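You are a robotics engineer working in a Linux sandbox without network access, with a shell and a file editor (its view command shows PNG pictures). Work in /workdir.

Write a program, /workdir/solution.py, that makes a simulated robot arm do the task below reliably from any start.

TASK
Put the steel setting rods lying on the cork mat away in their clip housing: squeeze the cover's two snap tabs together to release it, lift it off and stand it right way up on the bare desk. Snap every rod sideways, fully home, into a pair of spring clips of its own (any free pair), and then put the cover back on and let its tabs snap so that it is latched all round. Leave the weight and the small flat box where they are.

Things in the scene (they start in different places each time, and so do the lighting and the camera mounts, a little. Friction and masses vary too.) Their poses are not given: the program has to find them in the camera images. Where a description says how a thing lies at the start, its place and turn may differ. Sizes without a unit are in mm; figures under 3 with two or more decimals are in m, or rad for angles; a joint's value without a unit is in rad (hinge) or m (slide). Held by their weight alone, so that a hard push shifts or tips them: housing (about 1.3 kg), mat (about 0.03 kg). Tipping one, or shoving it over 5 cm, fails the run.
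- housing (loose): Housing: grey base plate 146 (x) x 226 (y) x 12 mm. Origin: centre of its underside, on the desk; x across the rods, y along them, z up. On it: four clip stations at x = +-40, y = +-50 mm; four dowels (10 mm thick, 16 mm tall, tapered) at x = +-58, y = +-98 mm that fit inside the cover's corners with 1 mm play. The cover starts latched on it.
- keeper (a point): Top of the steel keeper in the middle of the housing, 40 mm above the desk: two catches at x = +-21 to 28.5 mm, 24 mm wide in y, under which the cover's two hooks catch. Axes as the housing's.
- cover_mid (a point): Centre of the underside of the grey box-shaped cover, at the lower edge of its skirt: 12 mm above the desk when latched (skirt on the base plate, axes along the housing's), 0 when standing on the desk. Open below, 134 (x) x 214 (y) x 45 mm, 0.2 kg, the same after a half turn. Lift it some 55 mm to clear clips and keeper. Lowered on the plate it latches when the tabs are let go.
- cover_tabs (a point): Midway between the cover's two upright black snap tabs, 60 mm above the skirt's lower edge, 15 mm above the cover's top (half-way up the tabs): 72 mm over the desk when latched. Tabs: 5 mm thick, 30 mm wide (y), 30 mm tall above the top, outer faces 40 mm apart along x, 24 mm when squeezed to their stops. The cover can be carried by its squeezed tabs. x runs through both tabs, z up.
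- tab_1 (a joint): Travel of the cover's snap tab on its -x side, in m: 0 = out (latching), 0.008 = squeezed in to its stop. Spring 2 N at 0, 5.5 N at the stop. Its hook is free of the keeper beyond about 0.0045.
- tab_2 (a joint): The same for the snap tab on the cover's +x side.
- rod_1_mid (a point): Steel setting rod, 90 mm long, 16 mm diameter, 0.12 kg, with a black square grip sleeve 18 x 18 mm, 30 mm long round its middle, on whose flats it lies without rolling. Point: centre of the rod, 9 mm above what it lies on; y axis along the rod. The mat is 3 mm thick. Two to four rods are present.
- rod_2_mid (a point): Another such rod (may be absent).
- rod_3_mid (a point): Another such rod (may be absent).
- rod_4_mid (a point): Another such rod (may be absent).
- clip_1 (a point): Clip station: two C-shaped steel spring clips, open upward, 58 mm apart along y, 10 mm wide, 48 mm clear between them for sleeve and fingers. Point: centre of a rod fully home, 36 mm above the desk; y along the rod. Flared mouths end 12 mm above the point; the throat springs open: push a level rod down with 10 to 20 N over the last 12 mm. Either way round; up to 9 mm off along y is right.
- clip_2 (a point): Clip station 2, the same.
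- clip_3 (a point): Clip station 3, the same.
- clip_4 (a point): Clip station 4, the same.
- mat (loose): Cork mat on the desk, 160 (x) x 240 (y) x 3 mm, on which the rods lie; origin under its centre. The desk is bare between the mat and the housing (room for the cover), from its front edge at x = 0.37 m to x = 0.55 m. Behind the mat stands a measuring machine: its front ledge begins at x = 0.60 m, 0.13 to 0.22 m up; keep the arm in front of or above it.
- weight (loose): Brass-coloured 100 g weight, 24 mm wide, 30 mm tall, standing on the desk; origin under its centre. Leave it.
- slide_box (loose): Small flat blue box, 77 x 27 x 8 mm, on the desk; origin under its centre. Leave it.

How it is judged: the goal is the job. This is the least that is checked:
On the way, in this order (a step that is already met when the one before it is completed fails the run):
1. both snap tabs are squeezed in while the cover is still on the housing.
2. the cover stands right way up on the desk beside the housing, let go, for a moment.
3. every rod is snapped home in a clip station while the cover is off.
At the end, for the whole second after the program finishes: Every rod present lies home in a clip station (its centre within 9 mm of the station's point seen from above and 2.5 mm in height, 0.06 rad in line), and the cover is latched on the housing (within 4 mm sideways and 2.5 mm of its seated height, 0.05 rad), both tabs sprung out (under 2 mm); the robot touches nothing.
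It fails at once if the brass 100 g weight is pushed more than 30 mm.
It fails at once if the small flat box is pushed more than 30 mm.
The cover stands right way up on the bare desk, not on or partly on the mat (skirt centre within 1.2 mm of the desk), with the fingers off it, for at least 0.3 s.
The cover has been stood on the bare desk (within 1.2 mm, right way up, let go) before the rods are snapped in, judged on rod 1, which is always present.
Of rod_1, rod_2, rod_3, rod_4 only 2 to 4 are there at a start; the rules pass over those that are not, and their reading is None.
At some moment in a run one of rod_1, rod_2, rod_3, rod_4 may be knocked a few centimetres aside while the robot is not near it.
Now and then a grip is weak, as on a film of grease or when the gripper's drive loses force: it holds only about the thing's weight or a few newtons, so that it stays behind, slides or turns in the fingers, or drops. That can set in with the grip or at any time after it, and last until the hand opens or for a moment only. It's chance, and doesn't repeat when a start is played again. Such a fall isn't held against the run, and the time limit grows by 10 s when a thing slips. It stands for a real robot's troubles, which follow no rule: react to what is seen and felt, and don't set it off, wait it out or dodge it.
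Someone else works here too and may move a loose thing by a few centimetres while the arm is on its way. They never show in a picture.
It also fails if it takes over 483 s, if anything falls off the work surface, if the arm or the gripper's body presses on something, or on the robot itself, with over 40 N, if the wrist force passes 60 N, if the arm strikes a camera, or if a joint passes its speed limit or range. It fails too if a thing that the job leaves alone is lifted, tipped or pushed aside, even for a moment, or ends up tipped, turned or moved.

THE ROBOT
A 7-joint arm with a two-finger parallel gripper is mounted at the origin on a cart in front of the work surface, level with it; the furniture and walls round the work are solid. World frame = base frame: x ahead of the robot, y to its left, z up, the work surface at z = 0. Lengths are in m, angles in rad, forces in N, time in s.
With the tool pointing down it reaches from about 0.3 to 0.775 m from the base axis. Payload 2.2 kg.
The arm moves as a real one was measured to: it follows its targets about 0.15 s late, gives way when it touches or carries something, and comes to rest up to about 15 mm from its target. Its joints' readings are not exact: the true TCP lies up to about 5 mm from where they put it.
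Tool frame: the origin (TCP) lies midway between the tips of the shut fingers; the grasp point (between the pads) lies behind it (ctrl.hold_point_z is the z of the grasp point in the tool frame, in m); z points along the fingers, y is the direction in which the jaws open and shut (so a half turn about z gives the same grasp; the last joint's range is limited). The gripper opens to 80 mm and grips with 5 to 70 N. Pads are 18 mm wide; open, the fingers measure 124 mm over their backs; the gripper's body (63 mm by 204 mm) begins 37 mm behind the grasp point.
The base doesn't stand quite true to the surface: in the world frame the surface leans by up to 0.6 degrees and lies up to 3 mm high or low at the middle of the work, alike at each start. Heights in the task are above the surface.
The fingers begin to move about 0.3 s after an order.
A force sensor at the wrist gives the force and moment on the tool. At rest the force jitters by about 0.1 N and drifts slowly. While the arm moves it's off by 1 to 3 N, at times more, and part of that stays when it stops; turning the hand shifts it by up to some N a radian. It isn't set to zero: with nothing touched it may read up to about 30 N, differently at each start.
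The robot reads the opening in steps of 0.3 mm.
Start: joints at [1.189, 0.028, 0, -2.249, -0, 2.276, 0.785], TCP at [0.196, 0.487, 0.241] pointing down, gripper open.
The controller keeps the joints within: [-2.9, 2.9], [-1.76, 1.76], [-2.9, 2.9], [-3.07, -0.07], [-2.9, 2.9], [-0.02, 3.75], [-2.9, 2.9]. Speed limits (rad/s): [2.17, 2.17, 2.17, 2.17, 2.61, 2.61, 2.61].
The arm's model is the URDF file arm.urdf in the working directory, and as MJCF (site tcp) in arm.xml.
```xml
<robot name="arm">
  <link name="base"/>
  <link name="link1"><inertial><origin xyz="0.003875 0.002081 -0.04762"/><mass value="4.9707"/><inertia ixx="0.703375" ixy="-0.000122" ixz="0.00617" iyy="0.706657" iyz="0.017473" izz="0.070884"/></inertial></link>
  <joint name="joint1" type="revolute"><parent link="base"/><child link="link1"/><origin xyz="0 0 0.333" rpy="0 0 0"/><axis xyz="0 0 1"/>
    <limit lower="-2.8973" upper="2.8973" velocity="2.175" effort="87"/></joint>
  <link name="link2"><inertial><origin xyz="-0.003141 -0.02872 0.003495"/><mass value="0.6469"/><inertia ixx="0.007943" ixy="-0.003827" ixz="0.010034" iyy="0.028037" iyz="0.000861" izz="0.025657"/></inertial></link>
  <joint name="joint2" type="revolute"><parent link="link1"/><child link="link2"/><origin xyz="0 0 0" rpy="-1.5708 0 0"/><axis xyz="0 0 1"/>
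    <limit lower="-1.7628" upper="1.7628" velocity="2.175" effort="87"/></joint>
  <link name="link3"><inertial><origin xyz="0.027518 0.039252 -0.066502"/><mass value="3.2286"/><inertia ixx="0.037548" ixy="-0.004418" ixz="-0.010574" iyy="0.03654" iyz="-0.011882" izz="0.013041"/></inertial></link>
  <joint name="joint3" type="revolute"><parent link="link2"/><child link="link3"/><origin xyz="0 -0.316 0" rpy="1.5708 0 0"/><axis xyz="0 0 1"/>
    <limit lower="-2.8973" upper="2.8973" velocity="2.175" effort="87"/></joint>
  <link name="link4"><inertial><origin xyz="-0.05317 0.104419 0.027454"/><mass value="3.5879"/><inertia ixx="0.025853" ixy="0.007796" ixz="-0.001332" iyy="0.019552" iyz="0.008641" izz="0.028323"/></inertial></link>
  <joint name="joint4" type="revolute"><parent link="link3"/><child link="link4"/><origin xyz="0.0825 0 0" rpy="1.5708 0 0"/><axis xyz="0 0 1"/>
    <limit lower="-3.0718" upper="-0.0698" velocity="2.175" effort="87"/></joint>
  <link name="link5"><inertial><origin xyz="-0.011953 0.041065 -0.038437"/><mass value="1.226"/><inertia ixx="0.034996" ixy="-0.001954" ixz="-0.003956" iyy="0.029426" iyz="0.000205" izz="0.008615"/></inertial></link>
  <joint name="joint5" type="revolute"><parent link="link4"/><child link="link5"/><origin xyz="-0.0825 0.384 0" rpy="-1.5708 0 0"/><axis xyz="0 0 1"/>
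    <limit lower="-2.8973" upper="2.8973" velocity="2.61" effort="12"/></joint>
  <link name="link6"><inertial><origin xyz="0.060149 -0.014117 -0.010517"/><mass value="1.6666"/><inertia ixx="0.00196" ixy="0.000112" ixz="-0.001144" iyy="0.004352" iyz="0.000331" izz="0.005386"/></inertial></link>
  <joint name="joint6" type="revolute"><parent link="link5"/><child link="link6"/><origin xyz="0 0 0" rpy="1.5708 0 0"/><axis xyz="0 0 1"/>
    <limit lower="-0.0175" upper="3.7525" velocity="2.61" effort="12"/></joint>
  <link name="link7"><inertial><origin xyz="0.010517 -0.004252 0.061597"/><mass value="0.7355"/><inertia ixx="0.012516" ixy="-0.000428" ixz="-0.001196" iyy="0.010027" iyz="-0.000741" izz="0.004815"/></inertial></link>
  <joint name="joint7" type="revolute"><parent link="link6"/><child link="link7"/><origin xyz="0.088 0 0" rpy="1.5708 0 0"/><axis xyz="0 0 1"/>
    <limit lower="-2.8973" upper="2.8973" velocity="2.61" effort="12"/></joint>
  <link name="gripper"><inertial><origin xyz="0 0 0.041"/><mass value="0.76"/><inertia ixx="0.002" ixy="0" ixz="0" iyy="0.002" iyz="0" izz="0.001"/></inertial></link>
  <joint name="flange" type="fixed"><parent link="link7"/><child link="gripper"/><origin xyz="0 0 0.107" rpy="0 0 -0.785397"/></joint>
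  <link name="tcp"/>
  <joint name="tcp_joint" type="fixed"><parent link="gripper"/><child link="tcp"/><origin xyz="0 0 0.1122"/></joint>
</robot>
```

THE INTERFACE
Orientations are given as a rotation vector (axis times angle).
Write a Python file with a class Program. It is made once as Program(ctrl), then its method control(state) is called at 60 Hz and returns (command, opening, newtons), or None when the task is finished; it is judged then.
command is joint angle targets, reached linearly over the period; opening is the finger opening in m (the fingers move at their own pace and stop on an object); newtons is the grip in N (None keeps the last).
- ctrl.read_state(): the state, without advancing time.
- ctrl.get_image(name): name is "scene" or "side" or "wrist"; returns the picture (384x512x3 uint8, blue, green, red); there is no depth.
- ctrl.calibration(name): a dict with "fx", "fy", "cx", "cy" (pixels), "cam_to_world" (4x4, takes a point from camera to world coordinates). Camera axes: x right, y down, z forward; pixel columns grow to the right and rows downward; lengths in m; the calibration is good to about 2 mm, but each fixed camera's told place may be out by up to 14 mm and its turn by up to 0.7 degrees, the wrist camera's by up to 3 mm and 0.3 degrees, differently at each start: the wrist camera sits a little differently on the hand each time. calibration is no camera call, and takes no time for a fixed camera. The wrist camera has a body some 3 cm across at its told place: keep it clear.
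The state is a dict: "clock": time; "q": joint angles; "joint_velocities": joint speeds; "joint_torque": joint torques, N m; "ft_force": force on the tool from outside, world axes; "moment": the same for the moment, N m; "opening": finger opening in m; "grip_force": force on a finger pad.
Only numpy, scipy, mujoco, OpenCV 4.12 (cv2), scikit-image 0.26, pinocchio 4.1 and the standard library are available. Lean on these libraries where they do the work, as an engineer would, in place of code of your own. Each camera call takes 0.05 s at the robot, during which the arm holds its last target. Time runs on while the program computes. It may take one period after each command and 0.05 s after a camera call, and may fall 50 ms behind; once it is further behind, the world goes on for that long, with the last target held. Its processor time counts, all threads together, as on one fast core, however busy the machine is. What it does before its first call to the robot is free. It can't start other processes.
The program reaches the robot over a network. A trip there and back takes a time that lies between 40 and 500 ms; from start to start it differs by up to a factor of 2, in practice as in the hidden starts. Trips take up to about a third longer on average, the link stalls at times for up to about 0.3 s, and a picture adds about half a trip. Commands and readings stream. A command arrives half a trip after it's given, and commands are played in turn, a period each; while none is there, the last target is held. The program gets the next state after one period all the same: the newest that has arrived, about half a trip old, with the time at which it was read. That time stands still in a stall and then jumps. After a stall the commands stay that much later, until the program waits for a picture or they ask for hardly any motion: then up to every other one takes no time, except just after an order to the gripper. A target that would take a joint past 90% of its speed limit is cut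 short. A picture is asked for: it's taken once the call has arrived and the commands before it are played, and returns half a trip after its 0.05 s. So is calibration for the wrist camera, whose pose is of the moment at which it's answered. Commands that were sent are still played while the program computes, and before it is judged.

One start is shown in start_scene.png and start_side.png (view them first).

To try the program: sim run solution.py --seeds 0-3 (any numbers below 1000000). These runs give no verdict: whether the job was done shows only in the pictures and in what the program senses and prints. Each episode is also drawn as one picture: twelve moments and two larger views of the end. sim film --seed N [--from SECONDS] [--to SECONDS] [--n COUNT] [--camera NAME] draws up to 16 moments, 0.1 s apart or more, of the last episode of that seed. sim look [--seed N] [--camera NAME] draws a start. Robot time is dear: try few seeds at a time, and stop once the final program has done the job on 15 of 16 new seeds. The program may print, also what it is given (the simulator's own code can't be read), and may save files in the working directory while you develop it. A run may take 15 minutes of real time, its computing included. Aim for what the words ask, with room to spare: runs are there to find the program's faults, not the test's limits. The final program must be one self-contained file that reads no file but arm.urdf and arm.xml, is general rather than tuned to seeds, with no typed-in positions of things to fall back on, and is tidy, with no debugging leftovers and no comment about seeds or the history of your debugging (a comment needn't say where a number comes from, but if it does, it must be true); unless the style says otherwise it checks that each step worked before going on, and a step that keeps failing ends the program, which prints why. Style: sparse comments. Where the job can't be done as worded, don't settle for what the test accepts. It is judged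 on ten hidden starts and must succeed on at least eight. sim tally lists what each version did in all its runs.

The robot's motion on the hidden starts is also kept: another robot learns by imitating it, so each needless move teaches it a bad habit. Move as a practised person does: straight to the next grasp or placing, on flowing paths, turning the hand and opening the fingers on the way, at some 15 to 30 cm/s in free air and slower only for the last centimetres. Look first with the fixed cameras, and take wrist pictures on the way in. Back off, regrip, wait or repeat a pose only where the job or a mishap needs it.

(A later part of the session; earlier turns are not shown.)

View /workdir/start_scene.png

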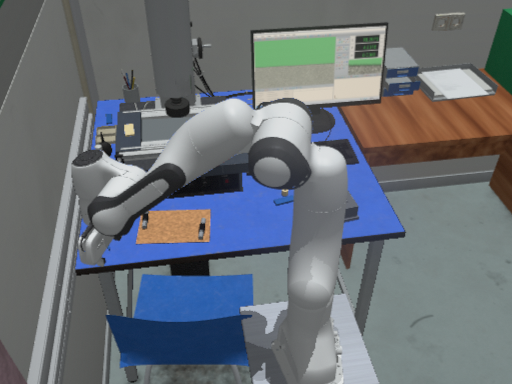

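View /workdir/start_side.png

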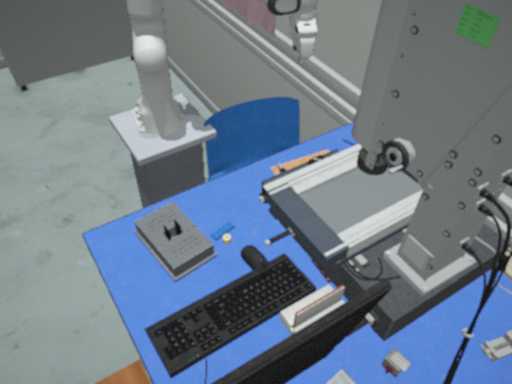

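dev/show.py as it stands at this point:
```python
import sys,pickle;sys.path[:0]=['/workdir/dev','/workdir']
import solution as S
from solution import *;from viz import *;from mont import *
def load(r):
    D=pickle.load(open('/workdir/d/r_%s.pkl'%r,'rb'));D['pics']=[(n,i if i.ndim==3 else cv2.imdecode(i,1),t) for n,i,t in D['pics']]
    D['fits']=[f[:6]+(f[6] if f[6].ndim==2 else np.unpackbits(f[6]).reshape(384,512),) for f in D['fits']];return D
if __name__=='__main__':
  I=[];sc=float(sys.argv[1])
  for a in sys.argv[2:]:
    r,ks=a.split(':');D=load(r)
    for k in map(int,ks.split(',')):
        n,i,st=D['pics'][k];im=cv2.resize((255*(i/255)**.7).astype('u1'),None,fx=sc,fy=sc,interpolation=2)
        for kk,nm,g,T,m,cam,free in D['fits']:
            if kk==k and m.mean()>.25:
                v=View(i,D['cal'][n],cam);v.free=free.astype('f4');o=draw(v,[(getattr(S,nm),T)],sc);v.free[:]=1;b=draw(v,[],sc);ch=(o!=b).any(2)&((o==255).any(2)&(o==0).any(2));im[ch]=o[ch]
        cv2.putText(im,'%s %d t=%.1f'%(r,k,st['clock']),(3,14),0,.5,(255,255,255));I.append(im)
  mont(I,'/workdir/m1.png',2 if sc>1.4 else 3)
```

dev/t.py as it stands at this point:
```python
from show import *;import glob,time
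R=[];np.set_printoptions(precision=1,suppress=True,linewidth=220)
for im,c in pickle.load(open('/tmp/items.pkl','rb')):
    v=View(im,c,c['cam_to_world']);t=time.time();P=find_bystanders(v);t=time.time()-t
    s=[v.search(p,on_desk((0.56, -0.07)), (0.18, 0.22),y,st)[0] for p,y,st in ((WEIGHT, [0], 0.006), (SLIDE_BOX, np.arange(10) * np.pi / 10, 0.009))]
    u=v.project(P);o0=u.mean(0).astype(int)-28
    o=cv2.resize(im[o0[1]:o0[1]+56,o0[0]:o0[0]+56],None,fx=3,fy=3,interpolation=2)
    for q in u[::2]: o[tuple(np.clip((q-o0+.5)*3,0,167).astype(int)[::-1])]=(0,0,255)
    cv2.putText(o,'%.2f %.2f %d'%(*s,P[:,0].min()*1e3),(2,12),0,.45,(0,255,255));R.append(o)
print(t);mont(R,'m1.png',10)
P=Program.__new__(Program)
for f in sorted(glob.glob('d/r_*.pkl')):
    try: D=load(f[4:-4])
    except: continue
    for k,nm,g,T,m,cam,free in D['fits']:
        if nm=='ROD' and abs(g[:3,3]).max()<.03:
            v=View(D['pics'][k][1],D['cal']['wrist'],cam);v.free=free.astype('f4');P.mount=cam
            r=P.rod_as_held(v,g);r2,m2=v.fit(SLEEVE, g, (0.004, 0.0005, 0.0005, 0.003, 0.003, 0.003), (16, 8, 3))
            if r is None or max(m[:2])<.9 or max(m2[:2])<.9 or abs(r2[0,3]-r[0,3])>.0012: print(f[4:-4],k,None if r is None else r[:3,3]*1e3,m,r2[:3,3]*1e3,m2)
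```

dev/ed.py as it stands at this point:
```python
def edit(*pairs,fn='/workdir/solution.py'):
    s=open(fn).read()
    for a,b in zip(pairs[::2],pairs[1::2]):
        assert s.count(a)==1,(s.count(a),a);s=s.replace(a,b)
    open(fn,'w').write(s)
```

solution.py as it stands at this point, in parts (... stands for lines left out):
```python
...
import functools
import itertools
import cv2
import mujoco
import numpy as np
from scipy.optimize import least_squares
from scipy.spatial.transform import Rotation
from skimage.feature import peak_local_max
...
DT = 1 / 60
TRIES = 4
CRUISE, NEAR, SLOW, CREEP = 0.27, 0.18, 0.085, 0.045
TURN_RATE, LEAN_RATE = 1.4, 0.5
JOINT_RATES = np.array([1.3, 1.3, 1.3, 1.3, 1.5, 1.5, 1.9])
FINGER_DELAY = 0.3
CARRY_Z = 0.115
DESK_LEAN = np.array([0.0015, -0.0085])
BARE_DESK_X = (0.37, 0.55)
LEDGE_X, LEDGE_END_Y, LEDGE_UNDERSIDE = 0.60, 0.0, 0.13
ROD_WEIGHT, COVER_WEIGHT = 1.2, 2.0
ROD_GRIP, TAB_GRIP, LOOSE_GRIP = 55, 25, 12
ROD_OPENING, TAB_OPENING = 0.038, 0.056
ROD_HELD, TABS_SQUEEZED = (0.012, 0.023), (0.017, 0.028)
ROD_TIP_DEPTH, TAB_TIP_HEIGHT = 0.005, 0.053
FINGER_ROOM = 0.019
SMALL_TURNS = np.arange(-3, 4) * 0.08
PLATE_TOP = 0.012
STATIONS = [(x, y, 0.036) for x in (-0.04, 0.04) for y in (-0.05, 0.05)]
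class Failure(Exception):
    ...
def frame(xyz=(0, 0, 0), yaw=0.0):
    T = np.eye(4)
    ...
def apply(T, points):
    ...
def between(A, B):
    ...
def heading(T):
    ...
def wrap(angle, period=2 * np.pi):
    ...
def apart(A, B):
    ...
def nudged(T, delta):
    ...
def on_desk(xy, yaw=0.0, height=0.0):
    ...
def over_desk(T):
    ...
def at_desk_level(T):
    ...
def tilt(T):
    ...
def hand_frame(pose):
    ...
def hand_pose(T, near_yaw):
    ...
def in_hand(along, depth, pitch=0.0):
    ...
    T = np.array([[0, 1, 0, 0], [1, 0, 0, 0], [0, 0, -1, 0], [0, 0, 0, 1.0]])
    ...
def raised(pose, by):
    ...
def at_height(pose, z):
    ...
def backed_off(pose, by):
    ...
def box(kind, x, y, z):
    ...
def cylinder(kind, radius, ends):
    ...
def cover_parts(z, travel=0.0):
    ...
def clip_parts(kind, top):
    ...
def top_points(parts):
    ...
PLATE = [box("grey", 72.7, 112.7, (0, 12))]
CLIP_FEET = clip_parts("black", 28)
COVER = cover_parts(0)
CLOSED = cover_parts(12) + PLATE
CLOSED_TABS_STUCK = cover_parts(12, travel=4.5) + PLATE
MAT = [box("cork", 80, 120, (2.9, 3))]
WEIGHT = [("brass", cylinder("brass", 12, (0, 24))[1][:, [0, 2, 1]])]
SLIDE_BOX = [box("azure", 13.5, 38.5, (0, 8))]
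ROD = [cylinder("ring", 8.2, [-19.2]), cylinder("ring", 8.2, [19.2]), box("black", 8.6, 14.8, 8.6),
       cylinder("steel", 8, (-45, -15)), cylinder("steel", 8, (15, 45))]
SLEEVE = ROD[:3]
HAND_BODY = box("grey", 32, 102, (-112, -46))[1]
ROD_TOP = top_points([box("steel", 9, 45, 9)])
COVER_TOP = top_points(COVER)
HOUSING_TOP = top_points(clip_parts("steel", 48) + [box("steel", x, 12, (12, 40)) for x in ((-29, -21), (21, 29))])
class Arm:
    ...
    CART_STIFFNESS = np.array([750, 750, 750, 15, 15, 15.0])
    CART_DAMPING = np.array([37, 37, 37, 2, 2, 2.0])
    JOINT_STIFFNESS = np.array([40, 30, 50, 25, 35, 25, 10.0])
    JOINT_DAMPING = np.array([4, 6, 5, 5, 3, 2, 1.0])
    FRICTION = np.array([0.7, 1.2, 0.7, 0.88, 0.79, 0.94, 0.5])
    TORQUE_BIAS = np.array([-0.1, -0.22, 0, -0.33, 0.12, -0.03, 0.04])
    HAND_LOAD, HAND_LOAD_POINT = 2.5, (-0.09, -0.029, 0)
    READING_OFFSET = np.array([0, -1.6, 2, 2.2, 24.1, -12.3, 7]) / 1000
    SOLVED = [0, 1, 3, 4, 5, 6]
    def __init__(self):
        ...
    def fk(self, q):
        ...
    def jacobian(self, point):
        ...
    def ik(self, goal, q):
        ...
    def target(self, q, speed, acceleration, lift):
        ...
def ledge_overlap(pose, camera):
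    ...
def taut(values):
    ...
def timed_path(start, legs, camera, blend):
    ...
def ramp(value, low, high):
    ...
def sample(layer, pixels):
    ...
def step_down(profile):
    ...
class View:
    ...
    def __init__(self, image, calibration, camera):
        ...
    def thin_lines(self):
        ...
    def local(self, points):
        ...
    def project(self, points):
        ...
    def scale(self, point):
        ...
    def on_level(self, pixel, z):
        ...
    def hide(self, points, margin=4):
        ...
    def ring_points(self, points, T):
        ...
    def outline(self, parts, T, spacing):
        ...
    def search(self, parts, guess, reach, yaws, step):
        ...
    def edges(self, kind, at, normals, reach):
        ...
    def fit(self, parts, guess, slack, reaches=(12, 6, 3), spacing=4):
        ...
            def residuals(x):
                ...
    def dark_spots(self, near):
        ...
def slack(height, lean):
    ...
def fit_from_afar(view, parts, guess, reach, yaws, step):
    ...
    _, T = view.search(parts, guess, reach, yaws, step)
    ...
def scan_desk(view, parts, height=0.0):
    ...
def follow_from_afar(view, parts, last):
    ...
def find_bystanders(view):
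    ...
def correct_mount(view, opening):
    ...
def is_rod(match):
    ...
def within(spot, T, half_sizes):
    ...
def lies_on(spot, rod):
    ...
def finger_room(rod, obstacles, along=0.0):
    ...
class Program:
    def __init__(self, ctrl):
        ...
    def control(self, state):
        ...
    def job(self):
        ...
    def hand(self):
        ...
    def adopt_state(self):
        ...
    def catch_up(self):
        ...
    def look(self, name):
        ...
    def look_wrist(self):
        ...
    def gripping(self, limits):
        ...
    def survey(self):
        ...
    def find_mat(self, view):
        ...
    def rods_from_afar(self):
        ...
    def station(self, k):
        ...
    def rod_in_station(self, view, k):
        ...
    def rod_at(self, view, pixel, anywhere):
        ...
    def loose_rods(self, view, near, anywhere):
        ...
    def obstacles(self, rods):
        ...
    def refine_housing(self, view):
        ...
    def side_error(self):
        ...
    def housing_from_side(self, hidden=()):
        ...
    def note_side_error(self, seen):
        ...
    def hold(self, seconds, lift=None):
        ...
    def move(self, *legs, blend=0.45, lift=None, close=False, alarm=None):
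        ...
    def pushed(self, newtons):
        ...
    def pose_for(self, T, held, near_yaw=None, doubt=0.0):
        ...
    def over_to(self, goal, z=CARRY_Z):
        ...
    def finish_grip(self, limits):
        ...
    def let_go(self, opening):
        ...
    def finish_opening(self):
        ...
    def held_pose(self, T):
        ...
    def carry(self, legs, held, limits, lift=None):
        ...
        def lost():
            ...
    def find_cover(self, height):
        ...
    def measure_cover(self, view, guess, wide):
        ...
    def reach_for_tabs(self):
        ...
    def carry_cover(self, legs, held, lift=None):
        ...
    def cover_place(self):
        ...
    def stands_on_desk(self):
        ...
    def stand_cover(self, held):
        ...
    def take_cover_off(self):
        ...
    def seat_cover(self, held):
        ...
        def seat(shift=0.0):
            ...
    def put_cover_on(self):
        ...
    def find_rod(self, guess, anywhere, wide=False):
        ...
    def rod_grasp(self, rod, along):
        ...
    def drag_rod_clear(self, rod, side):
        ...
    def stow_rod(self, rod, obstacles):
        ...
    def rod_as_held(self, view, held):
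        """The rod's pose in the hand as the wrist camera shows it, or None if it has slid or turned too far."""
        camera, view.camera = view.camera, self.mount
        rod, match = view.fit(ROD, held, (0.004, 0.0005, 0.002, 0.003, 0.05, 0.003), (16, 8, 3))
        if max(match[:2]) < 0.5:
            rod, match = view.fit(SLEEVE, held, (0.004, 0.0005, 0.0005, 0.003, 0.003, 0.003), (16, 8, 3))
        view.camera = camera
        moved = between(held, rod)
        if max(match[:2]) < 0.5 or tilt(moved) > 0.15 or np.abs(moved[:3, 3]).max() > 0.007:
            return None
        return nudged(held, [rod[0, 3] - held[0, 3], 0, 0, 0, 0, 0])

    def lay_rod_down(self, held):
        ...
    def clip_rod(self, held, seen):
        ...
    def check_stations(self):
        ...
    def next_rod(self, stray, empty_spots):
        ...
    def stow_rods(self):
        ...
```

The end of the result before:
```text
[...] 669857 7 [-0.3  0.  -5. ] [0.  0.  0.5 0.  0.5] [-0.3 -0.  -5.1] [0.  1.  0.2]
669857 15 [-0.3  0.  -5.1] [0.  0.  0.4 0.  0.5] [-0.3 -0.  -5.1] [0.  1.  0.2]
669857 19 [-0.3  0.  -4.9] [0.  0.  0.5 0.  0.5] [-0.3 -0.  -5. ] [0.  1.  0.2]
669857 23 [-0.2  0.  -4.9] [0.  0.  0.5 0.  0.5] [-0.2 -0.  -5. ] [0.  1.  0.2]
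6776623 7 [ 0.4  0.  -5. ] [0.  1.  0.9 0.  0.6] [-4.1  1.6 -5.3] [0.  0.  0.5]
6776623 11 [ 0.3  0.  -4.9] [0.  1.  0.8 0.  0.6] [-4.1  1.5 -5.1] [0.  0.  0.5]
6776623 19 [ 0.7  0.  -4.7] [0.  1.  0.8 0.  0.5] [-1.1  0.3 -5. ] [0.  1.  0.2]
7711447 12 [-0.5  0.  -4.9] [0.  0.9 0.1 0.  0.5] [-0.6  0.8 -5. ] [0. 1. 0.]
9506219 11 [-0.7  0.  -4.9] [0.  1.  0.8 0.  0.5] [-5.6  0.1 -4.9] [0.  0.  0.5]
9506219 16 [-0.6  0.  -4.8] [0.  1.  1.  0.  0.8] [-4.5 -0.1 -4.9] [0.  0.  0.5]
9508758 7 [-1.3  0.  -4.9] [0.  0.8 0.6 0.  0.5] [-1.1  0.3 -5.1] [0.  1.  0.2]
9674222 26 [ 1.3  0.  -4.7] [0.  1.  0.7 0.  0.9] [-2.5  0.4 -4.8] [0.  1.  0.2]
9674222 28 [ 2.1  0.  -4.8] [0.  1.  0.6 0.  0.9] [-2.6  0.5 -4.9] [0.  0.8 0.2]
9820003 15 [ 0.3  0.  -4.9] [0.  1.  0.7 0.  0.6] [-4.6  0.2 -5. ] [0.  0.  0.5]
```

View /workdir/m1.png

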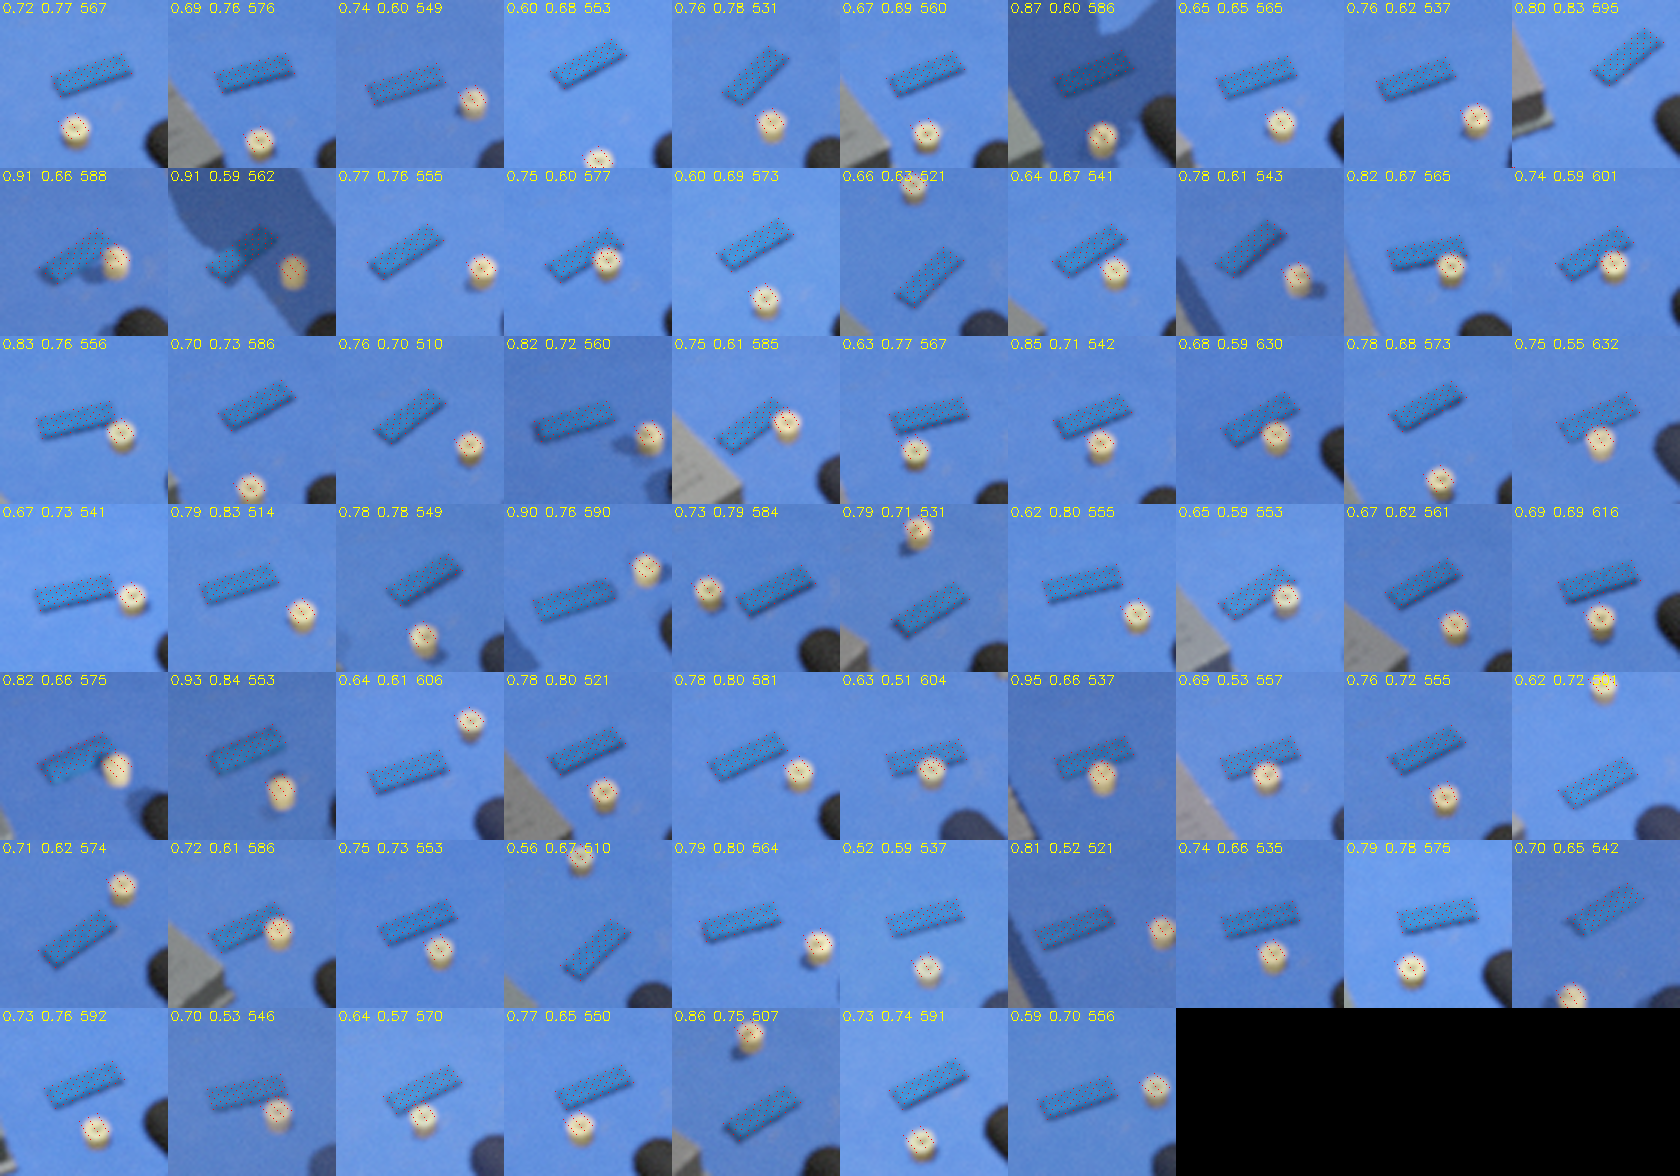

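```bash
cd /workdir && cat > dev/t.py <<'E'
from show import *;import glob,time
I=[];rng=np.random.default_rng(0)
for f in sorted(glob.glob('d/r_*.pkl')):
    try: D=load(f[4:-4])
    except: continue
    for k,nm,g,T,m,cam,free in D['fits']:
        if nm=='ROD' and abs(g[:3,3]).max()<.03 and '1539535' not in f:
            v=View(D['pics'][k][1],D['cal']['wrist'],cam);v.free=free.astype('f4');I.append((v,g))
A=(0.004, 0.0005, 0.002, 0.003, 0.05, 0.003);B=(0.004, 0.0005, 0.0005, 0.003, 0.003, 0.003)
V=[('ROD A 16',ROD,A,(16,8,3)),('ROD A 6',ROD,A,(6,3)),('ROD B 8',ROD,B,(8,4,2)),('SL 16',SLEEVE,B,(16,8,3)),('SL 8',SLEEVE,B,(8,4,2)),('SL 5',SLEEVE,B,(5,3)),('ring+steel',ROD[:2]+ROD[3:],B,(12,6,3))]
for off in (0,.002):
  ok=[]
  for n,p,s,r in V:
    rng=np.random.default_rng(0)
    F=[v.fit(p,nudged(g,[rng.choice([-off,off]),0,0,0,0,0]),s,r) for v,g in I];o=np.array([max(m[:2])>=.5 for T,m in F]);ok.append(o)
    print(off,n,(~o).sum(),'of',len(I),'both fail',(~o&~ok[0]).sum(),'max along %.1f'%(1e3*max(abs(T[0,3]-g[0,3]) for (T,m),(v,g),k in zip(F,I,o) if k)))
E
python3 dev/t.py
```

```text
0 ROD A 16 4 of 82 both fail 4 max along 2.2
0 ROD A 6 1 of 82 both fail 0 max along 1.6
0 ROD B 8 0 of 82 both fail 0 max along 2.3
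0 SL 16 11 of 82 both fail 0 max along 2.5
0 SL 8 2 of 82 both fail 0 max along 2.5
0 SL 5 2 of 82 both fail 0 max along 2.5
0 ring+steel 0 of 82 both fail 0 max along 2.2
0.002 ROD A 16 5 of 82 both fail 5 max along 5.9
0.002 ROD A 6 31 of 82 both fail 2 max along 2.1
0.002 ROD B 8 16 of 82 both fail 3 max along 1.3
0.002 SL 16 31 of 82 both fail 4 max along 2.5
0.002 SL 8 11 of 82 both fail 1 max along 2.5
0.002 SL 5 18 of 82 both fail 1 max along 2.6
0.002 ring+steel 36 of 82 both fail 1 max along 2.3
```

```bash
cd /workdir && cat > dev/e.py <<'E'
from ed import edit
edit('''        rod, match = view.fit(ROD, held, (0.004, 0.0005, 0.002, 0.003, 0.05, 0.003), (16, 8, 3))
        if max(match[:2]) < 0.5:
            rod, match = view.fit(SLEEVE, held, (0.004, 0.0005, 0.0005, 0.003, 0.003, 0.003), (16, 8, 3))
''','''        loose, tight = (0.004, 0.0005, 0.002, 0.003, 0.05, 0.003), (0.004, 0.0005, 0.0005, 0.003, 0.003, 0.003)
        for parts, play, reaches in ((ROD, loose, (6, 3)), (ROD, loose, (16, 8, 3)), (SLEEVE, tight, (8, 4, 2))):
            rod, match = view.fit(parts, held, play, reaches)
            if max(match[:2]) >= 0.5:
                break
''')
E
PYTHONPATH=dev python3 dev/e.py; awk 'length>120' solution.py; sim run dev/run.py --seeds 202,206,9; sim run dev/run.py --seeds 14-17
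```

```text
seed 202: ran (60.88 s, 1.14 s of it while the program computed)
  peaks (forces smoothed over 0.04 s; joint_speed as a share of its limit): {'wrist_N': 17.21, 'joint_speed': 0.45}; upsets: ['rod_1 knocked at 36.2 s']
  printed:
    /workdir/d/r_1171822
    Done: 2 rods clipped in, cover latched.
seed 206: ran (57.39 s, 1.37 s of it while the program computed)
  peaks (forces smoothed over 0.04 s; joint_speed as a share of its limit): {'wrist_N': 18.68, 'joint_speed': 0.69}
  printed:
    /workdir/d/r_1371640
    Done: 3 rods clipped in, cover latched.
seed 9: ran (49.97 s, 1.27 s of it while the program computed)
  peaks (forces smoothed over 0.04 s; joint_speed as a share of its limit): {'wrist_N': 17.73, 'joint_speed': 0.45}
  printed:
    /workdir/d/r_1488017
    Done: 2 rods clipped in, cover latched.
seed 9 drawn, picture: /workdir/pics/film_44_9.png
seed 202 drawn, picture: /workdir/pics/film_44_202.png
seed 206 drawn, picture: /workdir/pics/film_44_206.png
3 run
seed 14: ran (69.21 s, 1.46 s of it while the program computed)
  peaks (forces smoothed over 0.04 s; joint_speed as a share of its limit): {'wrist_N': 18.03, 'joint_speed': 0.42}; upsets: ['rod_4 knocked at 58.7 s']
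  printed:
    /workdir/d/r_3361513
    Done: 4 rods clipped in, cover latched.
seed 15: ran (47.93 s, 1.06 s of it while the program computed)
  peaks (forces smoothed over 0.04 s; joint_speed as a share of its limit): {'wrist_N': 19.86, 'joint_speed': 0.67}; upsets: ['rod_4 knocked at 37.6 s']
  printed:
    /workdir/d/r_3411389
    Done: 2 rods clipped in, cover latched.
seed 16: ran (69.57 s, 1.8 s of it while the program computed)
  peaks (forces smoothed over 0.04 s; joint_speed as a share of its limit): {'wrist_N': 18.75, 'joint_speed': 0.78}
  printed:
    /workdir/d/r_3314054
    Done: 4 rods clipped in, cover latched.
seed 17: ran (9.52 s, 0.36 s of it while the program computed)
  peaks (forces smoothed over 0.04 s; joint_speed as a share of its limit): {'wrist_N': 5.25, 'joint_speed': 0.39}
  printed:
    /workdir/d/r_3425187
    Stopped: there is no room for the cover between the housing and the mat
seed 14 drawn, picture: /workdir/pics/film_48_14.png
seed 15 drawn, picture: /workdir/pics/film_48_15.png
seed 16 drawn, picture: /workdir/pics/film_48_16.png
seed 17 drawn, picture: /workdir/pics/film_48_17.png
4 run
```

```bash
cd /workdir && cat d/r_3425187.txt | cut -c1-140; for i in 1171822 1371640 1488017 3361513 3411389 3314054; do echo == $i; grep -E "STAGED|-> |scene rods" d/r_$i.txt | grep -v -E "next_rod|carry_cover|reach_for|stow_rod -> None" | cut -c1-100 | tr '\n' ';' | sed 's/  */ /g'; echo; done; python3 dev/show.py 1.5 3425187:0,3
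```

View /workdir/m1.png

```text
  0.00    adopt err [ 191.5  487.1  240.8   -2.8   21.1 1168.5] at [ 191.5  487.1  240.8   -2.8   21.1 1168.5] F [ 6.1  0.8 -2.1] o 0.0805 0
  0.38    fit 0 side CLOSED [ 545.2 -345.7    0.1] [-8.6 -0.8] 1.493 [100  72  81 100]
  0.38    fit 0 side WEIGHT [582.6 -73.8   0.2] [-8.6 -1.1] -0.046 [100]
  0.38    fit 0 side BOX [483.  -17.8   0.2] [-8.5 -1.5] 0.315 [96]
  1.43 take_cover_off
  1.43 find_cover
  5.86    adopt err [-0.5 -0.6  0.1 -0.9  2.4  0.4] at [ 544.1 -346.3  149.8    0.6   -6.1  -77.1] F [ 8.4 -0.1 -2. ] o 0.056 0.0
  5.86    fit 2 wrist CLOSED [ 557.1 -337.4   -0. ] [-7.2 -1.2] 1.486 [99 81 75  0]
  5.86 find_cover -> True
  5.86 reach_for_tabs
  7.18 reach_for_tabs -> True
  7.73    fit 3 scene MAT [500.7 250.9   0.1] [-8.4 -1.8] 0.032 [95]
  7.73 scene rods [(472, 280), (540, 352), (536, 221), (478, 157)]
  7.89    adopt err [-0.3 -0.4  0.5 -1.  -0.4  0.6] at [ 556.3 -337.9   65.5    0.3   -7.6  -84.3] F [ 8.4  0.3 -3.1] o 0.0212 25.0
  7.89 stand_cover
mount [ 67.5 -13.3 -89.5]
== 1171822
 5.78 find_cover -> True; 7.71 scene rods [(466, 181), (445, 310)]; 10.92 stand_cover -> True; 11.18 take_cover_off -> None; 11.77 scene rods [(466, 181), (450, 310)]; 14.44 find_rod -> ..; 17.77 clip_rod -> [471.3 180.1 19.8]; 17.77 stow_rod -> [471.3 180.1 19.8]; 20.27 find_rod -> ..; 23.58 clip_rod -> [472.3 180.5 19.8]; 23.58 stow_rod -> [472.3 180.5 19.8]; 26.10 find_rod -> ..; 33.58 clip_rod -> None; 34.42 scene rods [(450, 309)]; 38.12 find_rod -> ..; 45.59 clip_rod -> None; 46.42 scene rods []; 48.18 check_stations -> None; 48.18 stow_rods -> None; 50.38 find_cover -> False; 56.66 seat_cover -> True; 59.13 find_cover -> True; 59.13 put_cover_on -> None;
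== 1371640
 5.13 find_cover -> True; 6.83 scene rods [(521, 409), (476, 340), (552, 279)]; 10.05 stand_cover -> True; 10.30 take_cover_off -> None; 10.68 scene rods [(522, 408), (551, 280), (476, 340)]; 13.58 find_rod -> ..; 20.58 clip_rod -> None; 21.23 scene rods [(524, 412), (554, 283)]; 25.00 find_rod -> ..; 32.35 clip_rod -> None; 32.99 scene rods [(552, 285)]; 36.39 find_rod -> ..; 43.52 clip_rod -> None; 44.17 scene rods []; 45.86 check_stations -> None; 45.86 stow_rods -> None; 47.97 find_cover -> False; 53.65 seat_cover -> True; 55.81 find_cover -> True; 55.81 put_cover_on -> None;
== 1488017
 5.68 find_cover -> True; 7.57 scene rods [(539, 438), (513, 307)]; 10.78 stand_cover -> True; 11.03 take_cover_off -> None; 11.62 scene rods [(539, 438), (513, 307)]; 14.42 find_rod -> ..; 21.91 clip_rod -> None; 22.75 scene rods [(533, 429)]; 26.81 find_rod -> ..; 34.52 clip_rod -> None; 35.34 scene rods []; 37.36 check_stations -> None; 37.36 stow_rods -> None; 39.71 find_cover -> False; 45.88 seat_cover -> True; 48.33 find_cover -> True; 48.33 put_cover_on -> None;
== 3361513
 5.31 find_cover -> True; 7.06 scene rods [(529, 420), (460, 370), (504, 298), (448, 242)]; 10.10 stand_cover -> True; 10.35 take_cover_off -> None; 10.78 scene rods [(529, 420), (460, 370), (504, 298), (448, 242)]; 13.27 find_rod -> ..; 20.26 clip_rod -> None; 20.98 scene rods [(522, 397), (453, 348), (497, 276)]; 24.57 find_rod -> ..; 31.74 clip_rod -> None; 32.44 scene rods [(518, 398), (494, 277)]; 35.77 find_rod -> ..; 42.83 clip_rod -> None; 43.52 scene rods [(519, 399)]; 47.54 find_rod -> ..; 55.02 clip_rod -> None; 57.45 check_stations -> None; 57.45 stow_rods -> None; 59.58 find_cover -> False; 65.36 seat_cover -> True; 67.57 find_cover -> True; 67.57 put_cover_on -> None;
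== 3411389
 5.24 find_cover -> True; 7.04 scene rods [(495, 275), (542, 469)]; 10.49 stand_cover -> True; 10.74 take_cover_off -> None; 11.28 scene rods [(495, 275), (542, 469)]; 14.06 find_rod -> ..; 20.77 clip_rod -> None; 21.55 scene rods [(545, 475)]; 25.29 find_rod -> ..; 33.03 clip_rod -> None; 33.80 scene rods []; 35.62 check_stations -> None; 35.62 stow_rods -> None; 37.80 find_cover -> False; 43.97 seat_cover -> True; 46.27 find_cover -> True; 46.27 put_cover_on -> None;
== 3314054
 5.22 find_cover -> True; 6.96 scene rods [(468, 237), (518, 430), (529, 300), (476, 363)]; 10.21 stand_cover -> True; 10.46 take_cover_off -> None; 10.88 scene rods [(468, 237), (518, 430), (529, 300), (476, 363)]; 13.37 find_rod -> ..; 19.92 clip_rod -> None; 20.60 scene rods [(515, 421), (473, 353), (526, 290)]; 24.12 find_rod -> ..; 31.31 clip_rod -> None; 31.99 scene rods [(526, 290), (515, 421)]; 35.75 find_rod -> ..; 42.98 clip_rod -> None; 43.65 scene rods [(516, 421)]; 47.65 find_rod -> ..; 55.19 clip_rod -> None; 57.57 check_stations -> None; 57.57 stow_rods -> None; 59.82 find_cover -> False; 65.67 seat_cover -> True; 67.85 find_cover -> True; 67.85 put_cover_on -> None;
Traceback (most recent call last):
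  File "/workdir/dev/show.py", line 15, in <module>
    v=View(i,D['cal'][n],cam);v.free=free.astype('f4');o=draw(v,[(getattr(S,nm),T)],sc);v.free[:]=1;b=draw(v,[],sc);ch=(o!=b).any(2)&((o==255).any(2)&(o==0).any(2));im[ch]=o[ch]
                                                                  ~~~~~~~^^^^^^
AttributeError: module 'solution' has no attribute 'BOX'. Did you mean: 'box'?
```

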